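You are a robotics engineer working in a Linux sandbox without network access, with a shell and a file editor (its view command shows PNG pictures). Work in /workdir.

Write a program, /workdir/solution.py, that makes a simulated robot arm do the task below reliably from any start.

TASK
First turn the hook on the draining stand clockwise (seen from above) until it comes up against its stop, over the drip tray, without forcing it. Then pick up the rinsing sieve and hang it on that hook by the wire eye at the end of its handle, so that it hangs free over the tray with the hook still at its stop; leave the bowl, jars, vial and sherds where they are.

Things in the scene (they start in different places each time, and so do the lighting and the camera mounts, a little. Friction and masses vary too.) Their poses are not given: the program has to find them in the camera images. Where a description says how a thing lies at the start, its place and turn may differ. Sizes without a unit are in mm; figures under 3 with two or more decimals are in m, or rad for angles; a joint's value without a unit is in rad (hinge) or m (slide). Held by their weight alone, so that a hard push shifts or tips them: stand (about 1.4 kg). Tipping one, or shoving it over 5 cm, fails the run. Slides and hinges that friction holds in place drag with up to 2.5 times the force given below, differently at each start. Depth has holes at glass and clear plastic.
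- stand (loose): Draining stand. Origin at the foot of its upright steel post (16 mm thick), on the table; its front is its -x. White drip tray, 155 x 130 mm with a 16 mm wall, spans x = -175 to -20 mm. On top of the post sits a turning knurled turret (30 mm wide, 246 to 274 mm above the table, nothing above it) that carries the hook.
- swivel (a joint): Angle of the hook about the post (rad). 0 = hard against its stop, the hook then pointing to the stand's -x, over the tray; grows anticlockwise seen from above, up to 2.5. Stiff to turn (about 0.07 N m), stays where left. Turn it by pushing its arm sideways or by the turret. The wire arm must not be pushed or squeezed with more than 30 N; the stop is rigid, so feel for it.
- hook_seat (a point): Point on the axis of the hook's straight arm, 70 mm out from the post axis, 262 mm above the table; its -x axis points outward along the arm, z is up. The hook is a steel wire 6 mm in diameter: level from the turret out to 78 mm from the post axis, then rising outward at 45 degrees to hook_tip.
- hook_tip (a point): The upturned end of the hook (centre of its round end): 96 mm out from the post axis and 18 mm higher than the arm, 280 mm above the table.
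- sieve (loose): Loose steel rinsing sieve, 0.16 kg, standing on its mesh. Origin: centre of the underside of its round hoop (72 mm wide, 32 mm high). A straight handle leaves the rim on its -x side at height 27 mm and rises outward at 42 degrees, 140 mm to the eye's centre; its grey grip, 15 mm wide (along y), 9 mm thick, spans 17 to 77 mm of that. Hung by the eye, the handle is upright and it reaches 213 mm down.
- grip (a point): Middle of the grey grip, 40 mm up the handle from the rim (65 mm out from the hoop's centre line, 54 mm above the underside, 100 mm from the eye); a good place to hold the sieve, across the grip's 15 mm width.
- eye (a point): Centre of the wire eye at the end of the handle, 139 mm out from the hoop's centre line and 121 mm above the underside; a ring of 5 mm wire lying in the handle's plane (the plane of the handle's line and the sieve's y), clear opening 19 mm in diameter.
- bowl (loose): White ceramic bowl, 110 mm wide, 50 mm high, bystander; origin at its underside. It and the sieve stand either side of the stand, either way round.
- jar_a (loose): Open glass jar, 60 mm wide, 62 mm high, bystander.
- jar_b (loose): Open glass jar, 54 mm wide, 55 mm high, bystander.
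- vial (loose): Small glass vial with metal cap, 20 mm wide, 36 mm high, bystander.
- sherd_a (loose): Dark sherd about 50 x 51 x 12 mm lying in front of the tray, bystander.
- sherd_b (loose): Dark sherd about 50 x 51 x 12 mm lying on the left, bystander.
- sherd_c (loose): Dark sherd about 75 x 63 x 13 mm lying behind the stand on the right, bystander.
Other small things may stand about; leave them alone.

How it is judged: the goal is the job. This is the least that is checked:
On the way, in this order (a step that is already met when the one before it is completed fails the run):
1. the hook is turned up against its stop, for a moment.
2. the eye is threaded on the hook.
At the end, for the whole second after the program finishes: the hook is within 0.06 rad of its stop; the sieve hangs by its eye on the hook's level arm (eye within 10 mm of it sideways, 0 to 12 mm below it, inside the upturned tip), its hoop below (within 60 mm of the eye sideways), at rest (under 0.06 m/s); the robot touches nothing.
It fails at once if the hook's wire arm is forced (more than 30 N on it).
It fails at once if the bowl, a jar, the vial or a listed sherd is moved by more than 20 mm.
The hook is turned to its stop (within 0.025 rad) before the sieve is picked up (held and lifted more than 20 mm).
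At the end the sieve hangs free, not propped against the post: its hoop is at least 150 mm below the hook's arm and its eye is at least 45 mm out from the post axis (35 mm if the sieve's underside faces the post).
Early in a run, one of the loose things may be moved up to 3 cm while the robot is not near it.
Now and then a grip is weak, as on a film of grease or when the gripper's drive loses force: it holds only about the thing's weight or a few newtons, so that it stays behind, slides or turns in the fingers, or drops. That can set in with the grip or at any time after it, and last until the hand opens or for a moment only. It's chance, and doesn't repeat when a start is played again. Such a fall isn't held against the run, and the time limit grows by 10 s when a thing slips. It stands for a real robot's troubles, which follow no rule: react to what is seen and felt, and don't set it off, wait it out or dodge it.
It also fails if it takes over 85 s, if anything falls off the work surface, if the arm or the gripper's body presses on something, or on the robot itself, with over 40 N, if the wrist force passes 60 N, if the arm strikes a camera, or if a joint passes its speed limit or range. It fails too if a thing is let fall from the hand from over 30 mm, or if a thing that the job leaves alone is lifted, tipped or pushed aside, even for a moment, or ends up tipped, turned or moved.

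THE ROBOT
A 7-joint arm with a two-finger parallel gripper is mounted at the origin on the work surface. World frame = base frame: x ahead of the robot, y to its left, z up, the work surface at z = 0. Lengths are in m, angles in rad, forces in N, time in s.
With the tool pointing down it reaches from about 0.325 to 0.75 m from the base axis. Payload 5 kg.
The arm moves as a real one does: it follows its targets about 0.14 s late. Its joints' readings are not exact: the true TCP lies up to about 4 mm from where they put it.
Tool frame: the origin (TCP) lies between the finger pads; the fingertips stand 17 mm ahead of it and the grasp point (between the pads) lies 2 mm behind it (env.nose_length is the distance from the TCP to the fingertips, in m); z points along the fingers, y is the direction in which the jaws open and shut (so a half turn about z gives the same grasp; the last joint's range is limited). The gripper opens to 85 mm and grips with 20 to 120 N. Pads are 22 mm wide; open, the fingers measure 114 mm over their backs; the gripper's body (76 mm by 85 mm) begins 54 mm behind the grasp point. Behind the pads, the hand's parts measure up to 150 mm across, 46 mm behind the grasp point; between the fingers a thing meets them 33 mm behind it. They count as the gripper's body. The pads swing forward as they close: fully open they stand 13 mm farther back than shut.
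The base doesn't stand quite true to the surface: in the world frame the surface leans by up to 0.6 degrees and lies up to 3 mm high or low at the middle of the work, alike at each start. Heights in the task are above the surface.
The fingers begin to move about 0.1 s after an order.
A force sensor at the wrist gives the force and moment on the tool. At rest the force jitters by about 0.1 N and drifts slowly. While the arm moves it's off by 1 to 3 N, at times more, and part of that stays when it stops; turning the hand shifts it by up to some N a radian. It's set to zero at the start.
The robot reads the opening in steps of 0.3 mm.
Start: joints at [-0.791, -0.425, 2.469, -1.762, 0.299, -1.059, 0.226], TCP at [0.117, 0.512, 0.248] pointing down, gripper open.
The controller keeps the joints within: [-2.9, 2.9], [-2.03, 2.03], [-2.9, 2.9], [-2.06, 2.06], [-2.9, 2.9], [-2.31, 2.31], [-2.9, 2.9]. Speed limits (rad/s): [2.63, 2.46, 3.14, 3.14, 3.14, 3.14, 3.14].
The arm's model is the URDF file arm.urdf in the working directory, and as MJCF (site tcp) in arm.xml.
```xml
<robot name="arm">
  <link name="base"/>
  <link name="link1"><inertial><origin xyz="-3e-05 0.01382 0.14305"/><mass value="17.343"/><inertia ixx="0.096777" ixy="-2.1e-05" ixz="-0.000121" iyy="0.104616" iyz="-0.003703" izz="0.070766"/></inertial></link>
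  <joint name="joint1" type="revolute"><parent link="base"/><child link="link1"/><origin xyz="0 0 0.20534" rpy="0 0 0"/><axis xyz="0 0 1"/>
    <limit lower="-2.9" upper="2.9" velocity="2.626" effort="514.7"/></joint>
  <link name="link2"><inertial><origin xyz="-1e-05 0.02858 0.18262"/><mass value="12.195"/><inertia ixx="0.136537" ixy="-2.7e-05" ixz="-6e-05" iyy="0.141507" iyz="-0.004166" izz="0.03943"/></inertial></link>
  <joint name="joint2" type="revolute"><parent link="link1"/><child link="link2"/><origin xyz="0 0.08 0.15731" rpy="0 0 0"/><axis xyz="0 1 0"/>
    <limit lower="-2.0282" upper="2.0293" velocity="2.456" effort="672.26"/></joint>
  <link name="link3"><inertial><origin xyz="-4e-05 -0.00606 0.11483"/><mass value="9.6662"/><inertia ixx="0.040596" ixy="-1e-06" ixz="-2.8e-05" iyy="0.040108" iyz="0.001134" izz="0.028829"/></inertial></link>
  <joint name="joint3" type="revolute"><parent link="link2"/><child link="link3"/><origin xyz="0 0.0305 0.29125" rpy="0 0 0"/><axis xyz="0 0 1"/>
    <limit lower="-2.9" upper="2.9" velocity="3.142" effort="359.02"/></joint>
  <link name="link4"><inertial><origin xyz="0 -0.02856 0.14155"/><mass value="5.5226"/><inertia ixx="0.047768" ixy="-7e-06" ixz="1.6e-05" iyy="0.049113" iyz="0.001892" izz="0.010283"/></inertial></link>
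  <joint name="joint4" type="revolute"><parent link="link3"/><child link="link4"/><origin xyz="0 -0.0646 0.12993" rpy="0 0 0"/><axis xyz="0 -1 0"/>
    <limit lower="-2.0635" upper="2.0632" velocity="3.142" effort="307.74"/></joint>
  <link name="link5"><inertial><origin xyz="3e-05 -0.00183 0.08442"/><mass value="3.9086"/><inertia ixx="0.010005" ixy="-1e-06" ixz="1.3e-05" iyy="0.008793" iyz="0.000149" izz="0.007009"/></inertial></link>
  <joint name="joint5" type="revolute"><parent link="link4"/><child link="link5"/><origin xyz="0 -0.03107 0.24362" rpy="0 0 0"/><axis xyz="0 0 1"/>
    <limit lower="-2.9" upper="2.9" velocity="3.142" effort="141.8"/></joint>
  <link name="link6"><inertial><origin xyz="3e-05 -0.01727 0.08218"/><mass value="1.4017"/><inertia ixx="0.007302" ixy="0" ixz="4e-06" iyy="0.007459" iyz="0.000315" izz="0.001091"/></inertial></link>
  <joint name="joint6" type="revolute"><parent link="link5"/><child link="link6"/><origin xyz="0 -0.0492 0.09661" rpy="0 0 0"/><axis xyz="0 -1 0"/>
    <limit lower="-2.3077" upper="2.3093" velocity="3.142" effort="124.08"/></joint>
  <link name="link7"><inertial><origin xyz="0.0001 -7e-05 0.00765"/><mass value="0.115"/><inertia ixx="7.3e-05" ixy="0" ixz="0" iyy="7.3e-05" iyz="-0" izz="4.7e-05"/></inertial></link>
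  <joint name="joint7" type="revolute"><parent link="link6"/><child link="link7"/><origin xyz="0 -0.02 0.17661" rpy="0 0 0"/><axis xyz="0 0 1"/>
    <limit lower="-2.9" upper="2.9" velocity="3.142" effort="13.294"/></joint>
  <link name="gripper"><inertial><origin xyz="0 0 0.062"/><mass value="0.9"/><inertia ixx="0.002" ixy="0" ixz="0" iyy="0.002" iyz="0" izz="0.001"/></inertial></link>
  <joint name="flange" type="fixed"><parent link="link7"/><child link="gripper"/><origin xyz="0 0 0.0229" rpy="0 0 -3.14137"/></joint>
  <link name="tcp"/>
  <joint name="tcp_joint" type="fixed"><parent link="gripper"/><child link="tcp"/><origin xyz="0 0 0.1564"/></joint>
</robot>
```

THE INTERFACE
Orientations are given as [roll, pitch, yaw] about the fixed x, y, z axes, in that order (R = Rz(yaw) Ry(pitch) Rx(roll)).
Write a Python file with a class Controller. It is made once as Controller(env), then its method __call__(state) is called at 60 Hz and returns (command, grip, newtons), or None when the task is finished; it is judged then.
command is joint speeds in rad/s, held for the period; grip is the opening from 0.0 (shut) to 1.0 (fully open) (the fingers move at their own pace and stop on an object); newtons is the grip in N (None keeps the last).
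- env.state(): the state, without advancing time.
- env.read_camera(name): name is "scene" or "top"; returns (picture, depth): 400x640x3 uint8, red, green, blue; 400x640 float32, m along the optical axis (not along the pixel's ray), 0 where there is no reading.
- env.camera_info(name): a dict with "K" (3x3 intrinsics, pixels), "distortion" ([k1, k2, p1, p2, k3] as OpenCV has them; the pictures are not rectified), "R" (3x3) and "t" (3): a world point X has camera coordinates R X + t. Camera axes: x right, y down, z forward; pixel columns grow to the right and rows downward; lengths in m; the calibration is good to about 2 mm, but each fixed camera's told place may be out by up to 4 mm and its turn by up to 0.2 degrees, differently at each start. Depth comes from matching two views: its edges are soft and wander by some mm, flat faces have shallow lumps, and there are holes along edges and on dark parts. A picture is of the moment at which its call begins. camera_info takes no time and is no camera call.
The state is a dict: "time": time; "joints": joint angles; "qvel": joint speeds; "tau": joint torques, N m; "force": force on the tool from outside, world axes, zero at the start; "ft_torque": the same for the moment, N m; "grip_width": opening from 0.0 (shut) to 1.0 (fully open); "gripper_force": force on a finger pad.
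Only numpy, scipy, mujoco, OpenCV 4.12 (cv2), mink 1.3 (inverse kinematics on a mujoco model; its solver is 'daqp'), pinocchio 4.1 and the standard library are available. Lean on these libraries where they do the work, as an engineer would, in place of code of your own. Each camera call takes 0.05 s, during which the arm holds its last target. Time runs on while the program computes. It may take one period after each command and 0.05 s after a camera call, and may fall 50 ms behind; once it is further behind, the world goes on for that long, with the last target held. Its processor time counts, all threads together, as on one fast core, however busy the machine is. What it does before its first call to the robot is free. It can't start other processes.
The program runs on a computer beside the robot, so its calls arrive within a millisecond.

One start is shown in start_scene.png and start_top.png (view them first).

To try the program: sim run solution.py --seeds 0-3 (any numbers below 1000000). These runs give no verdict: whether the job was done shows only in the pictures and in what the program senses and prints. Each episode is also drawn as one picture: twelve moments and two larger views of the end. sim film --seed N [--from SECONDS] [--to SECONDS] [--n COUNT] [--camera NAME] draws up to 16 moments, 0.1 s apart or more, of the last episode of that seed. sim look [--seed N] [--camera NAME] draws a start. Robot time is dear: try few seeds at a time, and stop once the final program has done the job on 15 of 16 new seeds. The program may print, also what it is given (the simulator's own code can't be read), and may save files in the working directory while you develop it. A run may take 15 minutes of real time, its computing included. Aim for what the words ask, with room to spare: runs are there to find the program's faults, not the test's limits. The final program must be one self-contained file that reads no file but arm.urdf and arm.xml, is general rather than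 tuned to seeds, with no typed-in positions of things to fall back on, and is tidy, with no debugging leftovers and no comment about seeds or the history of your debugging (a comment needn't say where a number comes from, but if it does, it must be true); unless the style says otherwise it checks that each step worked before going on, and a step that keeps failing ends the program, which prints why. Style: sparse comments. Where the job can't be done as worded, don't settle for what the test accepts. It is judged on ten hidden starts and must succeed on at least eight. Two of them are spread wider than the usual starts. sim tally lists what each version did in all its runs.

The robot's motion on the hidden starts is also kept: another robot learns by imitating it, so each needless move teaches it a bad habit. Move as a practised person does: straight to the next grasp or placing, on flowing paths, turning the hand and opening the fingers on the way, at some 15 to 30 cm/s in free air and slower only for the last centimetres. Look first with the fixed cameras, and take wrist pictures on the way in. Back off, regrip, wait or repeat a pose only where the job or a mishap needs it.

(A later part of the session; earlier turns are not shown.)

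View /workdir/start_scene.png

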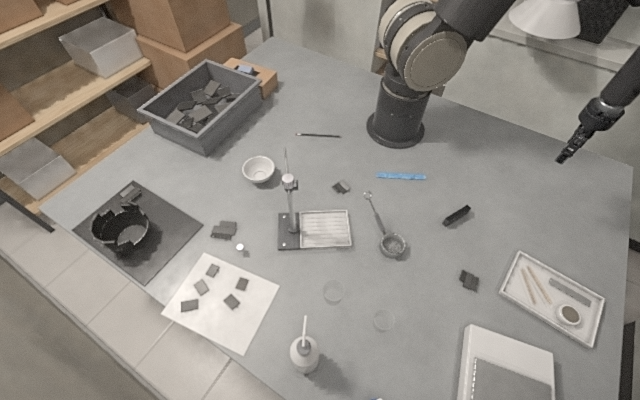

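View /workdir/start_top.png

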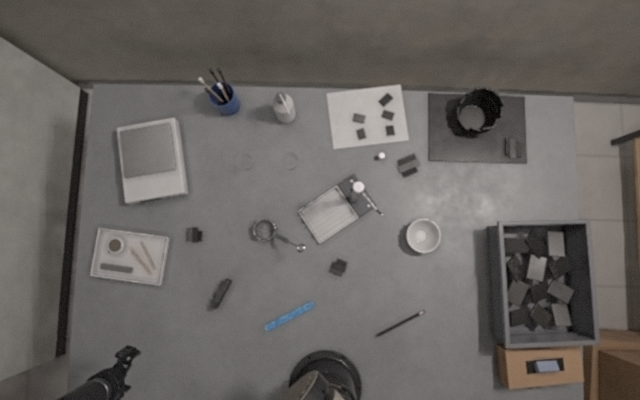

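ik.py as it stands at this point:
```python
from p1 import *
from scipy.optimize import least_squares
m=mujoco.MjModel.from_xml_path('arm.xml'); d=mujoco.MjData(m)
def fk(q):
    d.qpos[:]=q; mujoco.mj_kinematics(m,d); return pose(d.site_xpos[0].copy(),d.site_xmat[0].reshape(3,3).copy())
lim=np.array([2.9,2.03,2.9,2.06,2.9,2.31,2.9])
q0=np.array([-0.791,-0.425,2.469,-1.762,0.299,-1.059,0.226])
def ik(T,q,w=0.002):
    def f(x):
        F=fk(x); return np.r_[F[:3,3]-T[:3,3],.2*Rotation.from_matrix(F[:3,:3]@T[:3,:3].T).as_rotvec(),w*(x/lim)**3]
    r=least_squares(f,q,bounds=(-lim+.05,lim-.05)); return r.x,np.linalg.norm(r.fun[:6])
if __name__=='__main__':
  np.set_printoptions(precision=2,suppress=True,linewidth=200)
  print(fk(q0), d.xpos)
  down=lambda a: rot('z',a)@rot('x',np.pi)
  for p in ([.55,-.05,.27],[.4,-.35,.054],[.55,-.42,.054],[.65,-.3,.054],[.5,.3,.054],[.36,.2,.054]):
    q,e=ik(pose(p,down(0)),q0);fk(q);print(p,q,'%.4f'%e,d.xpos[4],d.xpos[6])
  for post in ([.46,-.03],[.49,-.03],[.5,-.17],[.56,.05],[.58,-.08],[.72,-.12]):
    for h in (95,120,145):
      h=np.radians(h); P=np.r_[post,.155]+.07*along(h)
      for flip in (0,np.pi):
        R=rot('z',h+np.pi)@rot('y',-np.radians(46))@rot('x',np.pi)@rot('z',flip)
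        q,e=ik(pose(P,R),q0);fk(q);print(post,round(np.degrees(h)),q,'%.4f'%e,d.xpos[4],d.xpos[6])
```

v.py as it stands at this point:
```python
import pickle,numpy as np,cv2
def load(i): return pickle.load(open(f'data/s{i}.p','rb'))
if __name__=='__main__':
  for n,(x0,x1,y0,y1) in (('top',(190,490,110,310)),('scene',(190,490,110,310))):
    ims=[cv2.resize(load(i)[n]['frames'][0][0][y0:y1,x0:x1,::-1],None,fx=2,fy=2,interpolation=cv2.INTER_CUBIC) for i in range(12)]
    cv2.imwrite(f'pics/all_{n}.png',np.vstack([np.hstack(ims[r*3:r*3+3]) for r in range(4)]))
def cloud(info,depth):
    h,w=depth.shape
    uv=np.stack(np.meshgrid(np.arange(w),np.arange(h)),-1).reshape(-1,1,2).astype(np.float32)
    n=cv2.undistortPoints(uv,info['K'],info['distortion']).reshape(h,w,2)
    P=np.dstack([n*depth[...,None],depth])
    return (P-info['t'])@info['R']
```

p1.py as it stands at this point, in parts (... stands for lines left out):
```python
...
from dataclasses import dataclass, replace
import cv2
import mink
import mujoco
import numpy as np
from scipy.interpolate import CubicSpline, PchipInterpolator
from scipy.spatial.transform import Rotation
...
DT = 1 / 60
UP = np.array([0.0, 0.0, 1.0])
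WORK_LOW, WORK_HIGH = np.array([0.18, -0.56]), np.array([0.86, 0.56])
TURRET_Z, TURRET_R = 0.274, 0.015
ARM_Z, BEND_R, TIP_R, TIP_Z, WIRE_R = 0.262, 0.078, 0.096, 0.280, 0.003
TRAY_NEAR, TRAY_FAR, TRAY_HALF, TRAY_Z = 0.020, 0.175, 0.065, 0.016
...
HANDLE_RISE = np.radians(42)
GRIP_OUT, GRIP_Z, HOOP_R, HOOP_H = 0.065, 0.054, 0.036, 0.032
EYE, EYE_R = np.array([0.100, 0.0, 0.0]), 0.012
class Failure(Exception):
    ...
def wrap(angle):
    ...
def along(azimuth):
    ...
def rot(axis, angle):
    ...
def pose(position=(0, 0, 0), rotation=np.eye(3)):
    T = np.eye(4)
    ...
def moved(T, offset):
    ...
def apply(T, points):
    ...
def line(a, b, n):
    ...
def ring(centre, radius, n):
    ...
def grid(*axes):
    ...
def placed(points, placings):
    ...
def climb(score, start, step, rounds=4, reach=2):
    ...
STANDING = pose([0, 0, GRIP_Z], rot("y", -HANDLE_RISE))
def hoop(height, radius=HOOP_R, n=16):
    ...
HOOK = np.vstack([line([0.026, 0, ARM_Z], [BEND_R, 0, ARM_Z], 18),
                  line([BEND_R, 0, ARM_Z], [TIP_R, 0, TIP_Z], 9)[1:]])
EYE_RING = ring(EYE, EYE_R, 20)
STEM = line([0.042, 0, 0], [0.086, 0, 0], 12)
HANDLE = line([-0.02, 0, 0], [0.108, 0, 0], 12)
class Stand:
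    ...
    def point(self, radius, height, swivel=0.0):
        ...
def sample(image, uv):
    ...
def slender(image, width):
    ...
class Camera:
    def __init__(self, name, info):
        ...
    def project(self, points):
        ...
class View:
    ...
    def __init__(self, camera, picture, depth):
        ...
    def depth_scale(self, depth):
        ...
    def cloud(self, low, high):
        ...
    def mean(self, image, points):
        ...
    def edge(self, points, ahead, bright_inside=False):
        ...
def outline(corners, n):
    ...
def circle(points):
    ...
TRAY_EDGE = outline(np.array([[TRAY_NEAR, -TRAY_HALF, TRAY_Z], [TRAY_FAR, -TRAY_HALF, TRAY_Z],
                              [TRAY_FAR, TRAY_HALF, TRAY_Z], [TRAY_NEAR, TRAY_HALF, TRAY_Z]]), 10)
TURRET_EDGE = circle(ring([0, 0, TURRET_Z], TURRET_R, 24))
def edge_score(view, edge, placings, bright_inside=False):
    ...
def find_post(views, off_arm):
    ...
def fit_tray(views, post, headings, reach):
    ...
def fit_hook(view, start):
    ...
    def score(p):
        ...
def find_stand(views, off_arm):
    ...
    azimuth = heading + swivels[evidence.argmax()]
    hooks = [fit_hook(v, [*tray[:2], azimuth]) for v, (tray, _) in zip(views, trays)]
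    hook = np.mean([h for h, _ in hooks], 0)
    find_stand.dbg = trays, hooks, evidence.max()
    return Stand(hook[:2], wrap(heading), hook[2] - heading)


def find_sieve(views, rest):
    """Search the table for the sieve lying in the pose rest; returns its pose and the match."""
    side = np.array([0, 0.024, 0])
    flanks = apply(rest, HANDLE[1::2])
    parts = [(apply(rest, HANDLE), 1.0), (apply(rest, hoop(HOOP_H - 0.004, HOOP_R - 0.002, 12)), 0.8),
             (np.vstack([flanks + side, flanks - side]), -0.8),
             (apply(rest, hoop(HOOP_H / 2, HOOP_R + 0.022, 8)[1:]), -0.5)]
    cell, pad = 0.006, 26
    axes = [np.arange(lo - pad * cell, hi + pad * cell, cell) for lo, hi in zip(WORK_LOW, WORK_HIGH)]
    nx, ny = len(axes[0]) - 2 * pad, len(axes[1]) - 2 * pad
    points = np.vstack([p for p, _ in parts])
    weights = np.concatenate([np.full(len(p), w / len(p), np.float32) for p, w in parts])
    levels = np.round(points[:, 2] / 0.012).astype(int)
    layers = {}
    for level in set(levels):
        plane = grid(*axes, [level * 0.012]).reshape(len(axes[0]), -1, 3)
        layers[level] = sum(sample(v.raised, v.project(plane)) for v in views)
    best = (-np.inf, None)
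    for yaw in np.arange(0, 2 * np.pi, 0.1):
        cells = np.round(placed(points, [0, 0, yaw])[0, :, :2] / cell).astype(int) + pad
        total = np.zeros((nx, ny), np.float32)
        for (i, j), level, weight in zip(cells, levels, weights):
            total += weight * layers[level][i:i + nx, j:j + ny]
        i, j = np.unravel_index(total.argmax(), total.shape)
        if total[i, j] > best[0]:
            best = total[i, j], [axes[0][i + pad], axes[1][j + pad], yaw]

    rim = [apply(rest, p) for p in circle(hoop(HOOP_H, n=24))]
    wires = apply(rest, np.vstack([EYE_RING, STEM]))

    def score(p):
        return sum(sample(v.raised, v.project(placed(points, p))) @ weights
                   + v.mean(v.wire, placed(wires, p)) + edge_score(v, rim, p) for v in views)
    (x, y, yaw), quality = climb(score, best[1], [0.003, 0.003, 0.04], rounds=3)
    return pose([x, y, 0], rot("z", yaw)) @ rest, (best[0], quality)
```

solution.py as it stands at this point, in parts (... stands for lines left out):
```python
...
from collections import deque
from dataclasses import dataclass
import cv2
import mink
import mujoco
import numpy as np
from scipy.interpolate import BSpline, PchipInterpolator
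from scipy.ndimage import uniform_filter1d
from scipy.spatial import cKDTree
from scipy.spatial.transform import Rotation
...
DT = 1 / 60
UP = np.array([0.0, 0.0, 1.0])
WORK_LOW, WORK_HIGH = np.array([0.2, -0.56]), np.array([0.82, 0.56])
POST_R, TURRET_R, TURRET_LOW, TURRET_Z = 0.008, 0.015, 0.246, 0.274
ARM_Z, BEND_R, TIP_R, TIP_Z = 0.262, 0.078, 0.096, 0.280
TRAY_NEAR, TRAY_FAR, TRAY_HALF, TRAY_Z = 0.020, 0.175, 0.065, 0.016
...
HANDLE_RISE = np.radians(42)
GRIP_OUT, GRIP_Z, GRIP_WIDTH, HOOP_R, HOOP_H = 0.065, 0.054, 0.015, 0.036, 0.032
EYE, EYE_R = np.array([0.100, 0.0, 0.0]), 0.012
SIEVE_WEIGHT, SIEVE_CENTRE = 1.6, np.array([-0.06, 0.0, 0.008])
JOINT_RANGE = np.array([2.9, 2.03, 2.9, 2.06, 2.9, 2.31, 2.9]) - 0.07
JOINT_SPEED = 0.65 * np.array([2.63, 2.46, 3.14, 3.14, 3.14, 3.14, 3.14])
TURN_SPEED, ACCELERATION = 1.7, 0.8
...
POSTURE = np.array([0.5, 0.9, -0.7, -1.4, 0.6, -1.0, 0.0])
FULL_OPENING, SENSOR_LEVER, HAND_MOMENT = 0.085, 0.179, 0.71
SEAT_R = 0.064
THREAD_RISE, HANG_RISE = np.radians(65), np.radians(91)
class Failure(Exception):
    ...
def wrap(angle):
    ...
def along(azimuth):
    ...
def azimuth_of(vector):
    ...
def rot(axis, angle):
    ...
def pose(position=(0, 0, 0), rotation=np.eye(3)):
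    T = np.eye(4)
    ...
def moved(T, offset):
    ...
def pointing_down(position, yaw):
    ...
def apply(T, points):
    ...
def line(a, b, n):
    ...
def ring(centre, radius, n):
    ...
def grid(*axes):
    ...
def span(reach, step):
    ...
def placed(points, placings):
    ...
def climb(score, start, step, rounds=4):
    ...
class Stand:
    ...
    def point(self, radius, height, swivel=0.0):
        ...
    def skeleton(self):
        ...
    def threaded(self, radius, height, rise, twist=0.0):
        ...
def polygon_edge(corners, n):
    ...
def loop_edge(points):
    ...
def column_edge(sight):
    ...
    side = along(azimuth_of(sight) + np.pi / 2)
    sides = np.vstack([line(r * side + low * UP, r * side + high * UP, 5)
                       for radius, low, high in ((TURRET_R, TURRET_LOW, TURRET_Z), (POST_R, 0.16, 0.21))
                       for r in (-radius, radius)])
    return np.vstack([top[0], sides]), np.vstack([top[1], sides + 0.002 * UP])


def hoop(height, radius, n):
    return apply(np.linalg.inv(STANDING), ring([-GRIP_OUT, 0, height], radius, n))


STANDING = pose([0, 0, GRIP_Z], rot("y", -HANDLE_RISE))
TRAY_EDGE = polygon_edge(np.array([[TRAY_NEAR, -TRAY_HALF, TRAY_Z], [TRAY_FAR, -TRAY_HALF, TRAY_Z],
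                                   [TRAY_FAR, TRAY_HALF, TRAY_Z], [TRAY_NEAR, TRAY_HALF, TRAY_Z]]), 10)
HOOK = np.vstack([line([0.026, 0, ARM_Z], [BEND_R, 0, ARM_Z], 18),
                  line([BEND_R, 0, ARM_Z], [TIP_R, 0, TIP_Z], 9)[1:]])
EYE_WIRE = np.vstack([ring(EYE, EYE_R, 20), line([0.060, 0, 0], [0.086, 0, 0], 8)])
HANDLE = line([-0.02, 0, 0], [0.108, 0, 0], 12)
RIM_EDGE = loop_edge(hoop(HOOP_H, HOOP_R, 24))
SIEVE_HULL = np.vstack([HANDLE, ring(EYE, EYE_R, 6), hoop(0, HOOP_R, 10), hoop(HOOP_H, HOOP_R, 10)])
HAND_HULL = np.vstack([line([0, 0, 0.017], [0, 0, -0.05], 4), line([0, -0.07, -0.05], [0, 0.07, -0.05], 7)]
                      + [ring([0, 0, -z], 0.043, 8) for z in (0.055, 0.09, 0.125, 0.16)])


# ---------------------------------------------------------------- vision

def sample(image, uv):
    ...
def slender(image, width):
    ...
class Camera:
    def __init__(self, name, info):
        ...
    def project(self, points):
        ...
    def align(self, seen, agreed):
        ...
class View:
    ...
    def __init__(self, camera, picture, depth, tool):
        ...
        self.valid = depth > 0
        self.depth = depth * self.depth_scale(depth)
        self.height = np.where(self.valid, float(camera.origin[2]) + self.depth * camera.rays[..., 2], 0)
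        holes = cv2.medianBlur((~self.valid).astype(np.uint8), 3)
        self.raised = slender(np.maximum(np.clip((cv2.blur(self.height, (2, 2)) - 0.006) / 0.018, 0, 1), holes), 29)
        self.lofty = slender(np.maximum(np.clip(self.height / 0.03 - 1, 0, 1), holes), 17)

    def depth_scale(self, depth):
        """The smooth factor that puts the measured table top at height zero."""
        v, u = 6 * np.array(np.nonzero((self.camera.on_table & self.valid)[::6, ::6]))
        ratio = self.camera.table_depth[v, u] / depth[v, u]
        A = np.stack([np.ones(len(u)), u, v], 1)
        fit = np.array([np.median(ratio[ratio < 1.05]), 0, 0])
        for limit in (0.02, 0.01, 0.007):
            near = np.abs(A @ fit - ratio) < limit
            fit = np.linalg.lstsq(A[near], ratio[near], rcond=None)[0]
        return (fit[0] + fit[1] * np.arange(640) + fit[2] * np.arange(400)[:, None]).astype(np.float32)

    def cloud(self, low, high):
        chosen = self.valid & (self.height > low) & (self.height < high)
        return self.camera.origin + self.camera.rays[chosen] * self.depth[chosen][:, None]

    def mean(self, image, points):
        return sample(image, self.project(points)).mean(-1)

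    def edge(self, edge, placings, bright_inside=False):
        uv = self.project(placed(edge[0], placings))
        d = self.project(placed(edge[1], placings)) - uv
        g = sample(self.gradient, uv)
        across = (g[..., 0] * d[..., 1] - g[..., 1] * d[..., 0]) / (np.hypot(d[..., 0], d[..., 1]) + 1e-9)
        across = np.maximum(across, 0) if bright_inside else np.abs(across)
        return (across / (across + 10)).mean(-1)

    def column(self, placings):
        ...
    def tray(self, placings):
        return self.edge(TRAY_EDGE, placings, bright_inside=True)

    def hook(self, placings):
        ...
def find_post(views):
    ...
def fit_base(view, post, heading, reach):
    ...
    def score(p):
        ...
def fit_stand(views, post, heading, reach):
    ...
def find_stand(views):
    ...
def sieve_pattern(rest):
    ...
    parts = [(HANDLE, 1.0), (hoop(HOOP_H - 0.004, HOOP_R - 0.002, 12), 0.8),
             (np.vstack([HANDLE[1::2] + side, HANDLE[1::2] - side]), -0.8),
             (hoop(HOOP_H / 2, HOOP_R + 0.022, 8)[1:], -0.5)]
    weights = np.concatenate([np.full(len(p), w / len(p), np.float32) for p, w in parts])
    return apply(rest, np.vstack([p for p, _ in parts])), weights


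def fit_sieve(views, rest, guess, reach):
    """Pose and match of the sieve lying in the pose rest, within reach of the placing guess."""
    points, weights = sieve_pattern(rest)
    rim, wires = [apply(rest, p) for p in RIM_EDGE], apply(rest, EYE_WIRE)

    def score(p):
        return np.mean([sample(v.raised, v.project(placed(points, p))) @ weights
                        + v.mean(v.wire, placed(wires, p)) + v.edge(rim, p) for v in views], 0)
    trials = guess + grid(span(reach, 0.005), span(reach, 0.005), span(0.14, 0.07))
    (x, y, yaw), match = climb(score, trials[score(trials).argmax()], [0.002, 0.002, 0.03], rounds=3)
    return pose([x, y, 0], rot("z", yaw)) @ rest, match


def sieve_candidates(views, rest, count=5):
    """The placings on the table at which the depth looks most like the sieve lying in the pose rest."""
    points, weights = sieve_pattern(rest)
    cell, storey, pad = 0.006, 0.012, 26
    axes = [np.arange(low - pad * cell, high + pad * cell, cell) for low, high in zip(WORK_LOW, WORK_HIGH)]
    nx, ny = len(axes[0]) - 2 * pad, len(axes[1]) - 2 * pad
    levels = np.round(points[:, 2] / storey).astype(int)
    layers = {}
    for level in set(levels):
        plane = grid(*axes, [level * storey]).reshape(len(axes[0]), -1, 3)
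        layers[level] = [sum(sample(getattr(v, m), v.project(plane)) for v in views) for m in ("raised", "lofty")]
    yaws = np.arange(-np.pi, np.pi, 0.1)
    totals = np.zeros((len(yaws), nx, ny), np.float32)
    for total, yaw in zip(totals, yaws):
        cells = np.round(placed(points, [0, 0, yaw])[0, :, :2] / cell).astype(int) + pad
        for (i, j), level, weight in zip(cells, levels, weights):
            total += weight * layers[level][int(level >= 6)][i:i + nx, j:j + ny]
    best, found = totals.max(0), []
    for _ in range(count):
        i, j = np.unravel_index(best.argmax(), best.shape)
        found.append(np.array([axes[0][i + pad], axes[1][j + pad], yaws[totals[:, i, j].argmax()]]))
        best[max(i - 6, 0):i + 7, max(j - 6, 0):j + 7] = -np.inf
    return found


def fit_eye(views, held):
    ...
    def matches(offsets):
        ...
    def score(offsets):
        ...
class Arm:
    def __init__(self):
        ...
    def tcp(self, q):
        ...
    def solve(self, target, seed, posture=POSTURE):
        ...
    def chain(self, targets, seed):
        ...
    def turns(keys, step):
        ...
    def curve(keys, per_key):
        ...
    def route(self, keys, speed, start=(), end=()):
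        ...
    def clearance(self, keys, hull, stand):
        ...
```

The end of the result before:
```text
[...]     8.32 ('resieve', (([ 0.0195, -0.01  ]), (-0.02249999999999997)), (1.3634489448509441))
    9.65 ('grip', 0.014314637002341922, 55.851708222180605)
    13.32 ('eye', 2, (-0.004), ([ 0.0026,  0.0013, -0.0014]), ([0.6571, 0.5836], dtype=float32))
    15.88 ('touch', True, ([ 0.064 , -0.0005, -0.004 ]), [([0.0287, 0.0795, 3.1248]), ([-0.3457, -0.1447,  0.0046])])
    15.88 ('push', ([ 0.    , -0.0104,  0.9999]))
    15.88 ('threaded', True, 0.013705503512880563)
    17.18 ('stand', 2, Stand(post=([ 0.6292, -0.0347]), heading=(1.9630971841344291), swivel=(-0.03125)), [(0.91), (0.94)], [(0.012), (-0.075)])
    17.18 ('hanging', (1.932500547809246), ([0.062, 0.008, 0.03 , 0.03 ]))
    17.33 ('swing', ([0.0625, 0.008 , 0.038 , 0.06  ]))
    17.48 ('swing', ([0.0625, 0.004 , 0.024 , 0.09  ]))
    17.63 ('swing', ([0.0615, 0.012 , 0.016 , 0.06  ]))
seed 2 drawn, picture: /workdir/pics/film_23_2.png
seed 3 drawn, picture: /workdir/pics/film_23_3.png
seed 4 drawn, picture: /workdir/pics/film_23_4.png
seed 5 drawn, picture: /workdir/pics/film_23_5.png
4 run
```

```bash
cd /workdir; cat > t4.py <<'E'
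from head import *
import pickle,sys
from ik import fk
rows=[]
for n,idx in (('L89711',(0,3,5)),('L57126',(0,3,5)),('L73836',(0,3,5))):
    L=pickle.load(open(f'logs/{n}.p','rb')); r=[];r2=[]
    for k in idx:
        name,st,(rgb,dep)=L['shots'][k]; v=View(Camera(name,L['info'][name]),rgb,dep,fk(st['joints']))
        f=lambda im: cv2.resize(im[100:210,190:310],None,fx=2.6,fy=2.6,interpolation=cv2.INTER_CUBIC)
        r+= [f(rgb[...,::-1]),f((np.dstack([v.tall,v.wire,v.rising])*255).astype(np.uint8))]
    rows.append(np.hstack(r))
cv2.imwrite('pics/m.png',np.vstack(rows))
E
python3 t4.py
```

View /workdir/pics/m.png

View /workdir/pics/film_23_4.png

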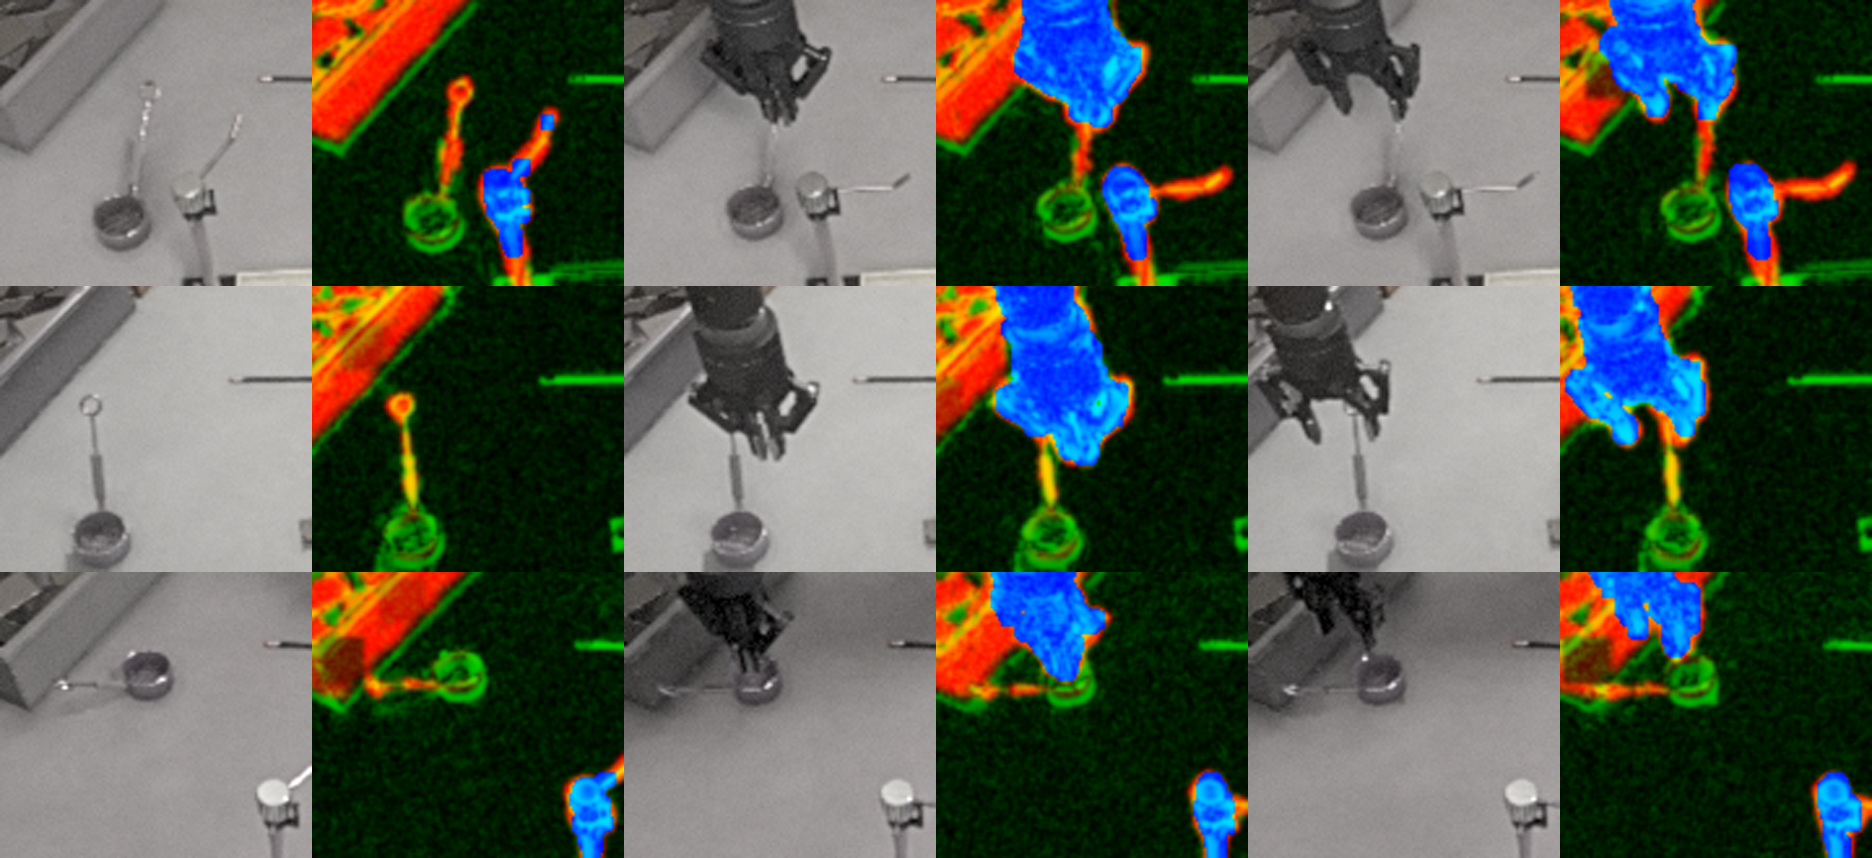

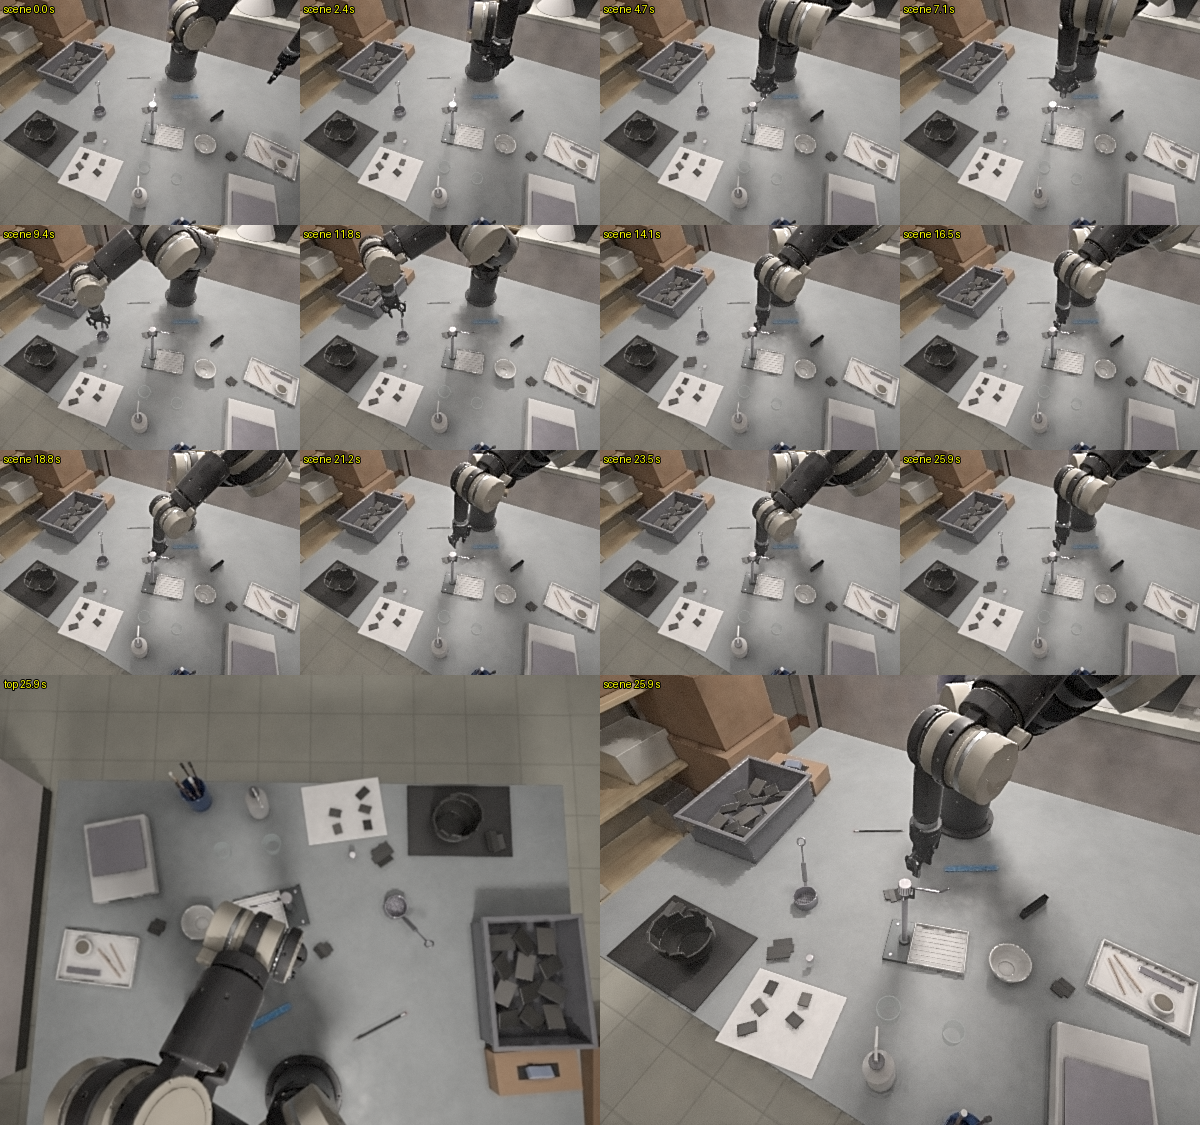

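```bash
cd /workdir; python3 - <<'E'
def R(a,b):
    global s
    assert s.count(a)>=1,a
    s=s.replace(a,b)
s=open('head.py').read()
a=s.index("        self.tall = "); b=s.index("    def depth_scale")
s=s[:a]+'''        self.hidden = cv2.dilate((cv2.medianBlur(self.height, 3) > 0.16).astype(np.float32), np.ones((9, 9), np.uint8))
        self.hide(apply(tool, FINGERS))

    def hide(self, points):
        """Mark what may stand in front of a sieve on the table."""
        for u, v in self.project(points).round().astype(int):
            cv2.circle(self.hidden, (u, v), 5, 1.0, -1)

'''+s[b:]
R('''    def edge(self, edge, bright_inside=False):''','''    def unhidden(self, values, points, neutral):
        """The mean of values at the points, in which hidden points count as neutral."""
        return (values + sample(self.hidden, self.project(points)) * (neutral - values)).mean(-1)

    def edge(self, edge, bright_inside=False):''')
R("return (across / (across + 10)).mean(-1)","return across / (across + 10)")
R("for p in column_edge(sight)])","for p in column_edge(sight)]).mean(-1)"); R("bright_inside=True)","bright_inside=True).mean(-1)")
R("+ view.edge([apply(T, p) for p in RIM_EDGE]))","+ view.edge([apply(T, p) for p in RIM_EDGE]).mean(-1))")
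R("    def mean(self, image, points):\n        return sample(image, self.project(points)).mean(-1)","    def at(self, image, points):\n        return sample(image, self.project(points))\n\n    def mean(self, image, points):\n        return self.at(image, points).mean(-1)")
R("sample(self.hidden, self.project(points))","self.at(self.hidden, points)"); R("sample(self.height, self.project(points))","self.at(self.height, points)")
R("if v.shows(placed(apply(STANDING, SIEVE_HULL), guess)[0])]","if v.mean(v.hidden, placed(apply(STANDING, SIEVE_HULL), guess))[0] < 0.45]")
R('''        misfit = np.mean([(sample(v.rising, v.project(pattern)) - ON_HANDLE) ** 2 for v in views], (0, 2))
        return 1 - np.sqrt(2 * misfit) + np.mean([0.5 * v.mean(v.wire, wire) + v.edge(edge) for v in views], 0)
''','''        return np.mean([1 - np.sqrt(2 * v.unhidden((v.at(v.lofty, pattern) - ON_HANDLE) ** 2, pattern, 0.1))
                        + 0.5 * v.unhidden(v.at(v.wire, wire), wire, 0.3)
                        + v.unhidden(v.edge(edge), edge[0], 0.3) for v in views], 0)
''')
R('("rising", on)','("lofty", on)'); R("sample(v.tall, uv)","sample(v.hidden, uv)")
R("HAND_HULL = ","FINGERS = grid([0], span(0.04, 0.02), [0.012, -0.008, -0.028, -0.048])\nHAND_HULL = ")
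R('''def refit_sieve(views, sieve):
    return fit_sieve(views, [*sieve[:2, 3], azimuth_of(sieve[:3, 0])], 0.035)


''','')
a=s.index("def find_sieve"); b=s.index("def fit_hanging")
s=s[:a]+'''def find_sieve(views, stand, near=None):
    """The standing sieve's pose, anywhere or near an earlier one; None if it isn't seen."""
    for view in views:
        view.hide(stand.skeleton())
    if near is None:
        fits = [fit_sieve(views, guess, 0.005) for guess in sieve_candidates(views, stand, 4)]
    else:
        fits = [fit_sieve(views, [*near[:2, 3], azimuth_of(near[:3, 0])], 0.035)]
    sieve, match = max(fits, key=lambda fit: fit[1])
    find_sieve.dbg = [(f[0] is not None and np.append(f[0][:2, 3], azimuth_of(f[0][:3, 0])), round(f[1], 2)) for f in fits]
    return sieve if match > SIEVE_MATCH else None


'''+s[b:]
open('head.py','w').write(s)
E
cat > t5.py <<'E'
from head import *
from v import load
import pickle,glob,time
from ik import fk
np.set_printoptions(precision=3,suppress=True,linewidth=250)
P=lambda: ' '.join('%s %.2f'%(a,b) for a,b in find_sieve.dbg)
for i in range(12):
    d=load(i); cams=[Camera(n,d[n]['info']) for n in ('scene','top')]
    vs=[View(c,*d[c.name]['frames'][0],pose([.117,.512,.248])) for c in cams]; st=find_stand(vs); find_sieve(vs,st); print(i,P())
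for n in sorted(glob.glob('logs/*.p')):
    L=pickle.load(open(n,'rb')); cams={k:Camera(k,v) for k,v in L['info'].items()}; S=L['shots']
    V=lambda k:[View(cams[a],*im,fk(s['joints'])) for a,s,im in S[k:k+2]]
    vs=V(0); st=find_stand(vs); T=find_sieve(vs,st); print(n,P())
    for k in range(3,min(len(S)-1,9),2):
        if S[k+1][0]!='top': break
        vs=V(k); st=fit_stand(vs,st.post,st.heading,.036) or st; t=time.time(); find_sieve(vs,st,T); t=time.time()-t; a=P(); find_sieve(vs,st); print('   %.1f'%S[k][1]['time'],'%.3f'%t,a,'|',P())
E
OMP_NUM_THREADS=1 python3 t5.py
```

```text
0 [ 0.481 -0.238  0.788] 1.44 [ 0.481 -0.025  0.213] 1.03 [0.514 0.348 0.296] 0.75 [ 0.465 -0.056  0.558] 0.95
1 [ 0.596  0.213 -1.374] 1.58 [ 0.572 -0.363  0.821] 0.91 [ 0.44  -0.252  0.773] 0.88 [ 0.559 -0.361  0.611] 0.91
2 [ 0.533 -0.331 -2.557] 1.50 [ 0.473 -0.385  0.873] 1.18 [ 0.554 -0.314 -2.582] 1.17 [ 0.498 -0.365  0.946] 1.15
3 [ 0.512 -0.336 -2.857] 1.42 [ 0.445 -0.377  0.788] 1.05 [ 0.53  -0.327 -2.857] 1.18 [ 0.476 -0.356  0.713] 0.94
4 [0.541 0.251 1.051] 1.52 [ 0.471 -0.309  0.741] 0.96 [ 0.614 -0.182  0.683] 0.93 [ 0.441 -0.245  0.781] 0.84
5 [ 0.48   0.3   -1.017] 1.63 [ 0.571 -0.354  0.781] 0.76 [ 0.516 -0.303  0.911] 0.79 [ 0.447 -0.083  0.821] 0.96
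6 [0.572 0.299 1.781] 1.48 [ 0.512 -0.106  0.471] 1.09 [ 0.558 -0.414  0.888] 0.89 [0.581 0.28  1.783] 1.23
7 [ 0.464 -0.415 -0.034] 1.41 [0.525 0.369 0.048] 0.83 [0.507 0.343 0.381] 0.81 [ 0.535 -0.548 -1.467] 0.95
8 [ 0.511 -0.301 -2.782] 1.67 [ 0.5   -0.303 -2.694] 1.38 [ 0.463 -0.33   0.781] 1.18 [ 0.536 -0.285 -2.777] 1.25
9 [0.605 0.157 0.718] 1.52 [ 0.566 -0.343  0.881] 0.90 [0.62  0.16  0.951] 0.97 [ 0.61  -0.33   2.856] 0.70
10 [ 0.442 -0.356  1.081] 1.40 False 0.00 [0.544 0.333 0.158] 0.81 [ 0.487 -0.086  0.383] 0.89
11 [ 0.477 -0.407  2.623] 1.57 [ 0.458 -0.418  2.281] 1.06 [0.478 0.345 0.081] 0.91 [ 0.384 -0.422  0.951] 1.08
logs/L54266.p [0.541 0.252 1.051] 1.48 [ 0.472 -0.308  0.718] 0.97 [ 0.614 -0.181  0.688] 0.97 False 0.00
   7.7 0.033 [0.534 0.233 1.073] 1.46 | [0.534 0.233 1.073] 1.46 [ 0.33   0.333 -0.157] 1.38 [ 0.304  0.347 -0.172] 1.17 [ 0.528  0.312 -0.929] 1.21
   11.8 0.019 [0.499 0.294 1.436] 0.29 | [ 0.329  0.332 -0.164] 1.42 [ 0.312  0.338 -0.127] 1.28 [ 0.611  0.495 -0.417] 0.96 [ 0.273  0.365 -0.217] 1.24
   14.5 0.018 [0.56  0.267 1.136] 0.19 | [ 0.325  0.332 -0.142] 1.50 [ 0.61  -0.034  2.676] 1.13 [ 0.278  0.354 -0.209] 1.40 [ 0.494 -0.302  0.733] 0.94
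logs/L57126.p [ 0.533 -0.33  -2.557] 1.46 [ 0.554 -0.314 -2.587] 1.19 [ 0.493 -0.369  0.903] 1.16 [ 0.439 -0.421  0.928] 1.07
   8.1 0.018 [ 0.531 -0.321 -2.487] 1.35 | [ 0.531 -0.321 -2.487] 1.35 [ 0.559 -0.293 -2.694] 1.30 [ 0.328  0.33  -0.127] 1.26 [ 0.475 -0.363  1.081] 1.20
   8.6 0.018 [ 0.558 -0.295 -2.642] 1.35 | [ 0.512 -0.336  0.906] 1.47 [ 0.558 -0.295 -2.642] 1.35 [ 0.494 -0.346  0.881] 1.51 [ 0.287 -0.539  0.296] 1.05
   11.8 0.017 [ 0.56  -0.293 -2.682] 1.35 | [ 0.542 -0.306 -2.549] 1.24 [ 0.496 -0.341  0.841] 1.53 False 0.00 [ 0.56  -0.293 -2.682] 1.35
logs/L66669.p [ 0.596  0.213 -1.382] 1.54 [ 0.437 -0.259  0.891] 0.89 [ 0.572 -0.361  0.843] 0.82 False 0.00
   7.9 0.017 [ 0.596  0.211 -1.374] 1.65 | [ 0.596  0.211 -1.372] 1.65 [ 0.596  0.227 -1.309] 1.35 [ 0.34   0.327 -0.172] 1.38 [ 0.309  0.347 -0.242] 1.26
   11.8 0.034 [ 0.554  0.255 -1.684] 0.52 | [ 0.33   0.333 -0.142] 1.31 [ 0.573 -0.367  0.943] 0.86 [ 0.272  0.359 -0.102] 1.33 [ 0.556 -0.364  0.633] 0.88
   16.0 0.032 [ 0.557  0.174 -1.042] 0.13 | [ 0.292  0.353 -0.164] 1.20 [ 0.334  0.329 -0.157] 1.31 [ 0.565 -0.364  0.866] 0.82 [ 0.55  -0.068 -1.534] 0.91
logs/L73836.p [ 0.465 -0.415 -0.042] 1.40 [0.507 0.347 0.351] 0.79 [ 0.508 -0.48   1.173] 0.95 [ 0.535 -0.564 -1.472] 0.90
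   7.6 0.019 [ 0.483 -0.424 -0.042] 1.05 | [ 0.526 -0.486  1.211] 1.26 [ 0.495 -0.449  1.091] 1.20 False 0.00 False 0.00
   8.1 0.019 [ 0.487 -0.427 -0.117] 1.33 | [ 0.486 -0.427 -0.112] 1.33 [ 0.539 -0.568  1.126] 1.09 [ 0.526 -0.481  1.258] 1.19 [ 0.53  -0.5    1.211] 1.24
   13.2 0.032 [ 0.507 -0.454  0.231] 0.25 | [ 0.546  0.385 -0.302] 1.23 [ 0.304  0.338 -0.089] 1.22 [ 0.516  0.356 -0.967] 1.12 [ 0.513  0.313 -0.457] 1.16
logs/L89711.p [ 0.512 -0.336 -2.857] 1.43 [ 0.53  -0.327 -2.857] 1.20 [ 0.46  -0.369  0.766] 1.00 [ 0.434 -0.387  0.826] 0.96
   7.4 0.018 [ 0.497 -0.335 -2.904] 1.38 | [ 0.497 -0.335 -2.902] 1.38 False 0.00 False 0.00 [ 0.485  0.239 -0.149] 0.92
   7.8 0.019 [ 0.497 -0.334 -2.917] 1.38 | [ 0.476 -0.347  0.751] 1.28 [ 0.508 -0.329 -2.797] 1.35 [ 0.457 -0.36   0.788] 1.32 [ 0.536 -0.509  0.996] 1.12
   8.6 0.019 [ 0.498 -0.336 -2.894] 1.45 | [ 0.498 -0.336 -2.894] 1.45 [ 0.464 -0.357  0.796] 1.26 [ 0.539 -0.511  1.111] 1.01 [ 0.417 -0.385  0.818] 1.23
logs/L95854.p [ 0.48  -0.238  0.788] 1.38 False 0.00 [ 0.464 -0.053  0.558] 0.92 [0.523 0.357 0.198] 0.75
   7.7 0.035 [ 0.492 -0.223  0.796] 1.28 | [ 0.492 -0.223  0.796] 1.56 False 0.00 [ 0.282  0.355 -0.157] 1.21 False 0.00
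   13.5 0.033 [ 0.512 -0.265  0.616] 0.12 | [ 0.523  0.306 -0.419] 1.18 [ 0.519  0.348 -0.932] 1.04 [0.52  0.195 2.338] 0.91 [0.535 0.271 1.311] 0.94
   16.0 0.030 [ 0.505 -0.223  1.128] 0.11 | False 0.00 [ 0.526  0.118 -0.564] 1.02 [0.543 0.089 2.058] 1.00 False 0.00
```

```bash
cd /workdir; python3 - <<'E'
def R(a,b):
    global s
    assert s.count(a)>=1,a
    s=s.replace(a,b)
s=open('head.py').read()
a=s.index("def fit_sieve"); b=s.index("def sieve_candidates")
s=s[:a]+'''def fit_sieve(views, guess, reach, views_needed):
    """Pose and match of the standing sieve, searched for within reach of the placing guess."""
    views = [v for v in views if v.mean(v.hidden, placed(apply(STANDING, SIEVE_HULL), guess))[0] < 0.45]
    if len(views) < views_needed:
        return None, 0
    wires = apply(STANDING, EYE_WIRE)
    outlines = [hoop_edge(azimuth_of(v.camera.origin[:2] - guess[:2]) - guess[2]) for v in views]

    def score(p):
        pattern, wire, total = placed(HANDLE_PATTERN, p), placed(wires, p), 0
        for v, outline in zip(views, outlines):
            edge = [placed(points, p) for points in outline]
            total += (1 - np.sqrt(2 * v.unhidden((v.at(v.lofty, pattern) - ON_HANDLE) ** 2, pattern, 0.1))
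                      + 0.5 * v.unhidden(v.at(v.wire, wire), wire, 0.3) + 2 * v.unhidden(v.edge(edge), edge[0], 0.3))
        return total / len(views)
    trials = guess + grid(span(reach, 0.004), span(reach, 0.004), span(0.1 + 2 * reach, 0.06))
    best, match = climb(score, trials[score(trials).argmax()], [0.002, 0.002, 0.03], rounds=3)
    return pose([*best[:2], 0], rot("z", best[2])) @ STANDING, match


'''+s[b:]
R('''def hoop(height''','''def hoop_edge(azimuth):
    """Outline of the standing sieve's hoop seen from an azimuth: its rim and the near part of its foot."""
    rim, foot = (loop_edge(ring([-GRIP_OUT, 0, height], HOOP_R, 24)) for height in (HOOP_H, 0))
    near = (foot[0] + [GRIP_OUT, 0, 0]) @ along(azimuth) > 0.3 * HOOP_R
    return [np.vstack([r, f[near]]) for r, f in zip(rim, foot)]


def hoop(height''')
R("guess, 0.005) for","guess, 0.004, 2) for"); R("[*near[:2, 3], azimuth_of(near[:3, 0])], 0.035)","np.append(near[:2, 3], azimuth_of(near[:3, 0])), 0.036, 1)")
open('head.py','w').write(s)
E
OMP_NUM_THREADS=1 python3 t5.py | sed 's/False 0.00//g'
```

```text
0 [ 0.486 -0.241  0.903] 1.81  [0.514 0.348 0.296] 0.84 
1 [ 0.595  0.212 -1.372] 2.05 [ 0.573 -0.367  0.856] 1.10  [ 0.558 -0.362  0.606] 1.10
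2 [ 0.533 -0.331 -2.567] 2.00 [ 0.474 -0.385  0.881] 1.29 [ 0.555 -0.314 -2.589] 1.38 [ 0.502 -0.366  1.011] 1.25
3 [ 0.511 -0.338 -2.872] 1.89 [ 0.446 -0.377  0.788] 1.17 [ 0.531 -0.327 -2.867] 1.38 [ 0.475 -0.36   0.771] 1.04
4 [0.542 0.252 1.051] 1.95 [ 0.473 -0.308  0.736] 1.10  [ 0.444 -0.242  0.773] 0.99
5 [ 0.48   0.3   -1.012] 2.06 [ 0.571 -0.354  0.776] 0.90 [ 0.517 -0.304  0.921] 0.91 
6 [0.572 0.298 1.766] 1.96  [ 0.567 -0.411  0.966] 1.06 [0.577 0.279 1.696] 1.45
7 [ 0.465 -0.415 -0.034] 1.92 [0.526 0.369 0.048] 0.94 [0.507 0.343 0.381] 0.91 [ 0.536 -0.548 -1.484] 1.11
8 [ 0.511 -0.301 -2.779] 2.18 [ 0.499 -0.309 -2.769] 1.65 [ 0.463 -0.331  0.781] 1.30 [ 0.542 -0.278 -2.722] 1.44
9 [0.606 0.159 0.713] 1.98 [ 0.565 -0.344  0.883] 1.06 [0.621 0.169 0.771] 1.17 [ 0.61  -0.317 -3.107] 0.89
10 [ 0.443 -0.355  1.091] 1.81  [0.552 0.337 0.063] 0.93 
11 [ 0.477 -0.407  2.633] 2.04 [ 0.457 -0.418  2.238] 1.38 [0.479 0.345 0.086] 1.05 [ 0.382 -0.427  1.041] 1.24
logs/L54266.p [0.542 0.252 1.058] 1.91 [ 0.473 -0.307  0.691] 1.12  
   7.7 0.038 [0.533 0.234 1.081] 1.92 | [0.533 0.234 1.081] 1.93   
   11.8 0.021 [0.507 0.215 1.238] 0.28 |   [ 0.61   0.495 -0.407] 1.10 
   14.5 0.020 [0.553 0.285 0.923] 0.31 |    [ 0.493 -0.303  0.726] 1.11
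logs/L57126.p [ 0.533 -0.331 -2.567] 1.96 [ 0.555 -0.314 -2.597] 1.40 [ 0.493 -0.369  0.903] 1.26 [ 0.443 -0.427  1.088] 1.22
   8.1 0.020 [ 0.531 -0.322 -2.477] 1.92 |    
   8.6 0.020 [ 0.527 -0.318 -2.574] 1.93 |    
   11.8 0.021 [ 0.526 -0.319 -2.612] 1.90 |    
logs/L66669.p [ 0.596  0.212 -1.372] 2.00  [ 0.572 -0.362  0.833] 1.04 
   7.9 0.021 [ 0.596  0.211 -1.372] 2.23 |    
   11.8 0.039 [ 0.553  0.255 -1.627] 0.68 |  [ 0.573 -0.364  0.863] 1.07  [ 0.556 -0.364  0.628] 1.06
   16.0 0.038 [ 0.554  0.178 -1.222] 0.21 |   [ 0.564 -0.365  0.876] 1.03 
logs/L73836.p [ 0.465 -0.415 -0.042] 1.91 [0.508 0.351 0.316] 0.88 [ 0.509 -0.48   1.196] 1.18 [ 0.532 -0.555 -1.382] 1.04
   7.6 0.020 [ 0.484 -0.425 -0.027] 1.49 |    
   8.1 0.020 [ 0.485 -0.426 -0.057] 1.81 |    
   13.2 0.039 [ 0.508 -0.452  0.228] 0.33 |    
logs/L89711.p [ 0.512 -0.338 -2.882] 1.90 [ 0.531 -0.331 -2.934] 1.38 [ 0.459 -0.369  0.773] 1.10 [ 0.434 -0.389  0.851] 1.04
   7.4 0.020 [ 0.495 -0.335 -2.919] 1.93 |    [ 0.488  0.237 -0.104] 1.14
   7.8 0.021 [ 0.496 -0.335 -2.919] 1.94 |    
   8.6 0.020 [ 0.496 -0.337 -2.897] 2.00 |    
logs/L95854.p [ 0.486 -0.241  0.903] 1.74   [0.515 0.35  0.273] 0.82
   7.7 0.021 [ 0.493 -0.224  0.828] 1.96 |    
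   13.5 0.040 [ 0.472 -0.256  1.038] 0.18 |    
   16.0 0.039 [ 0.505 -0.223  1.128] 0.15 |
```

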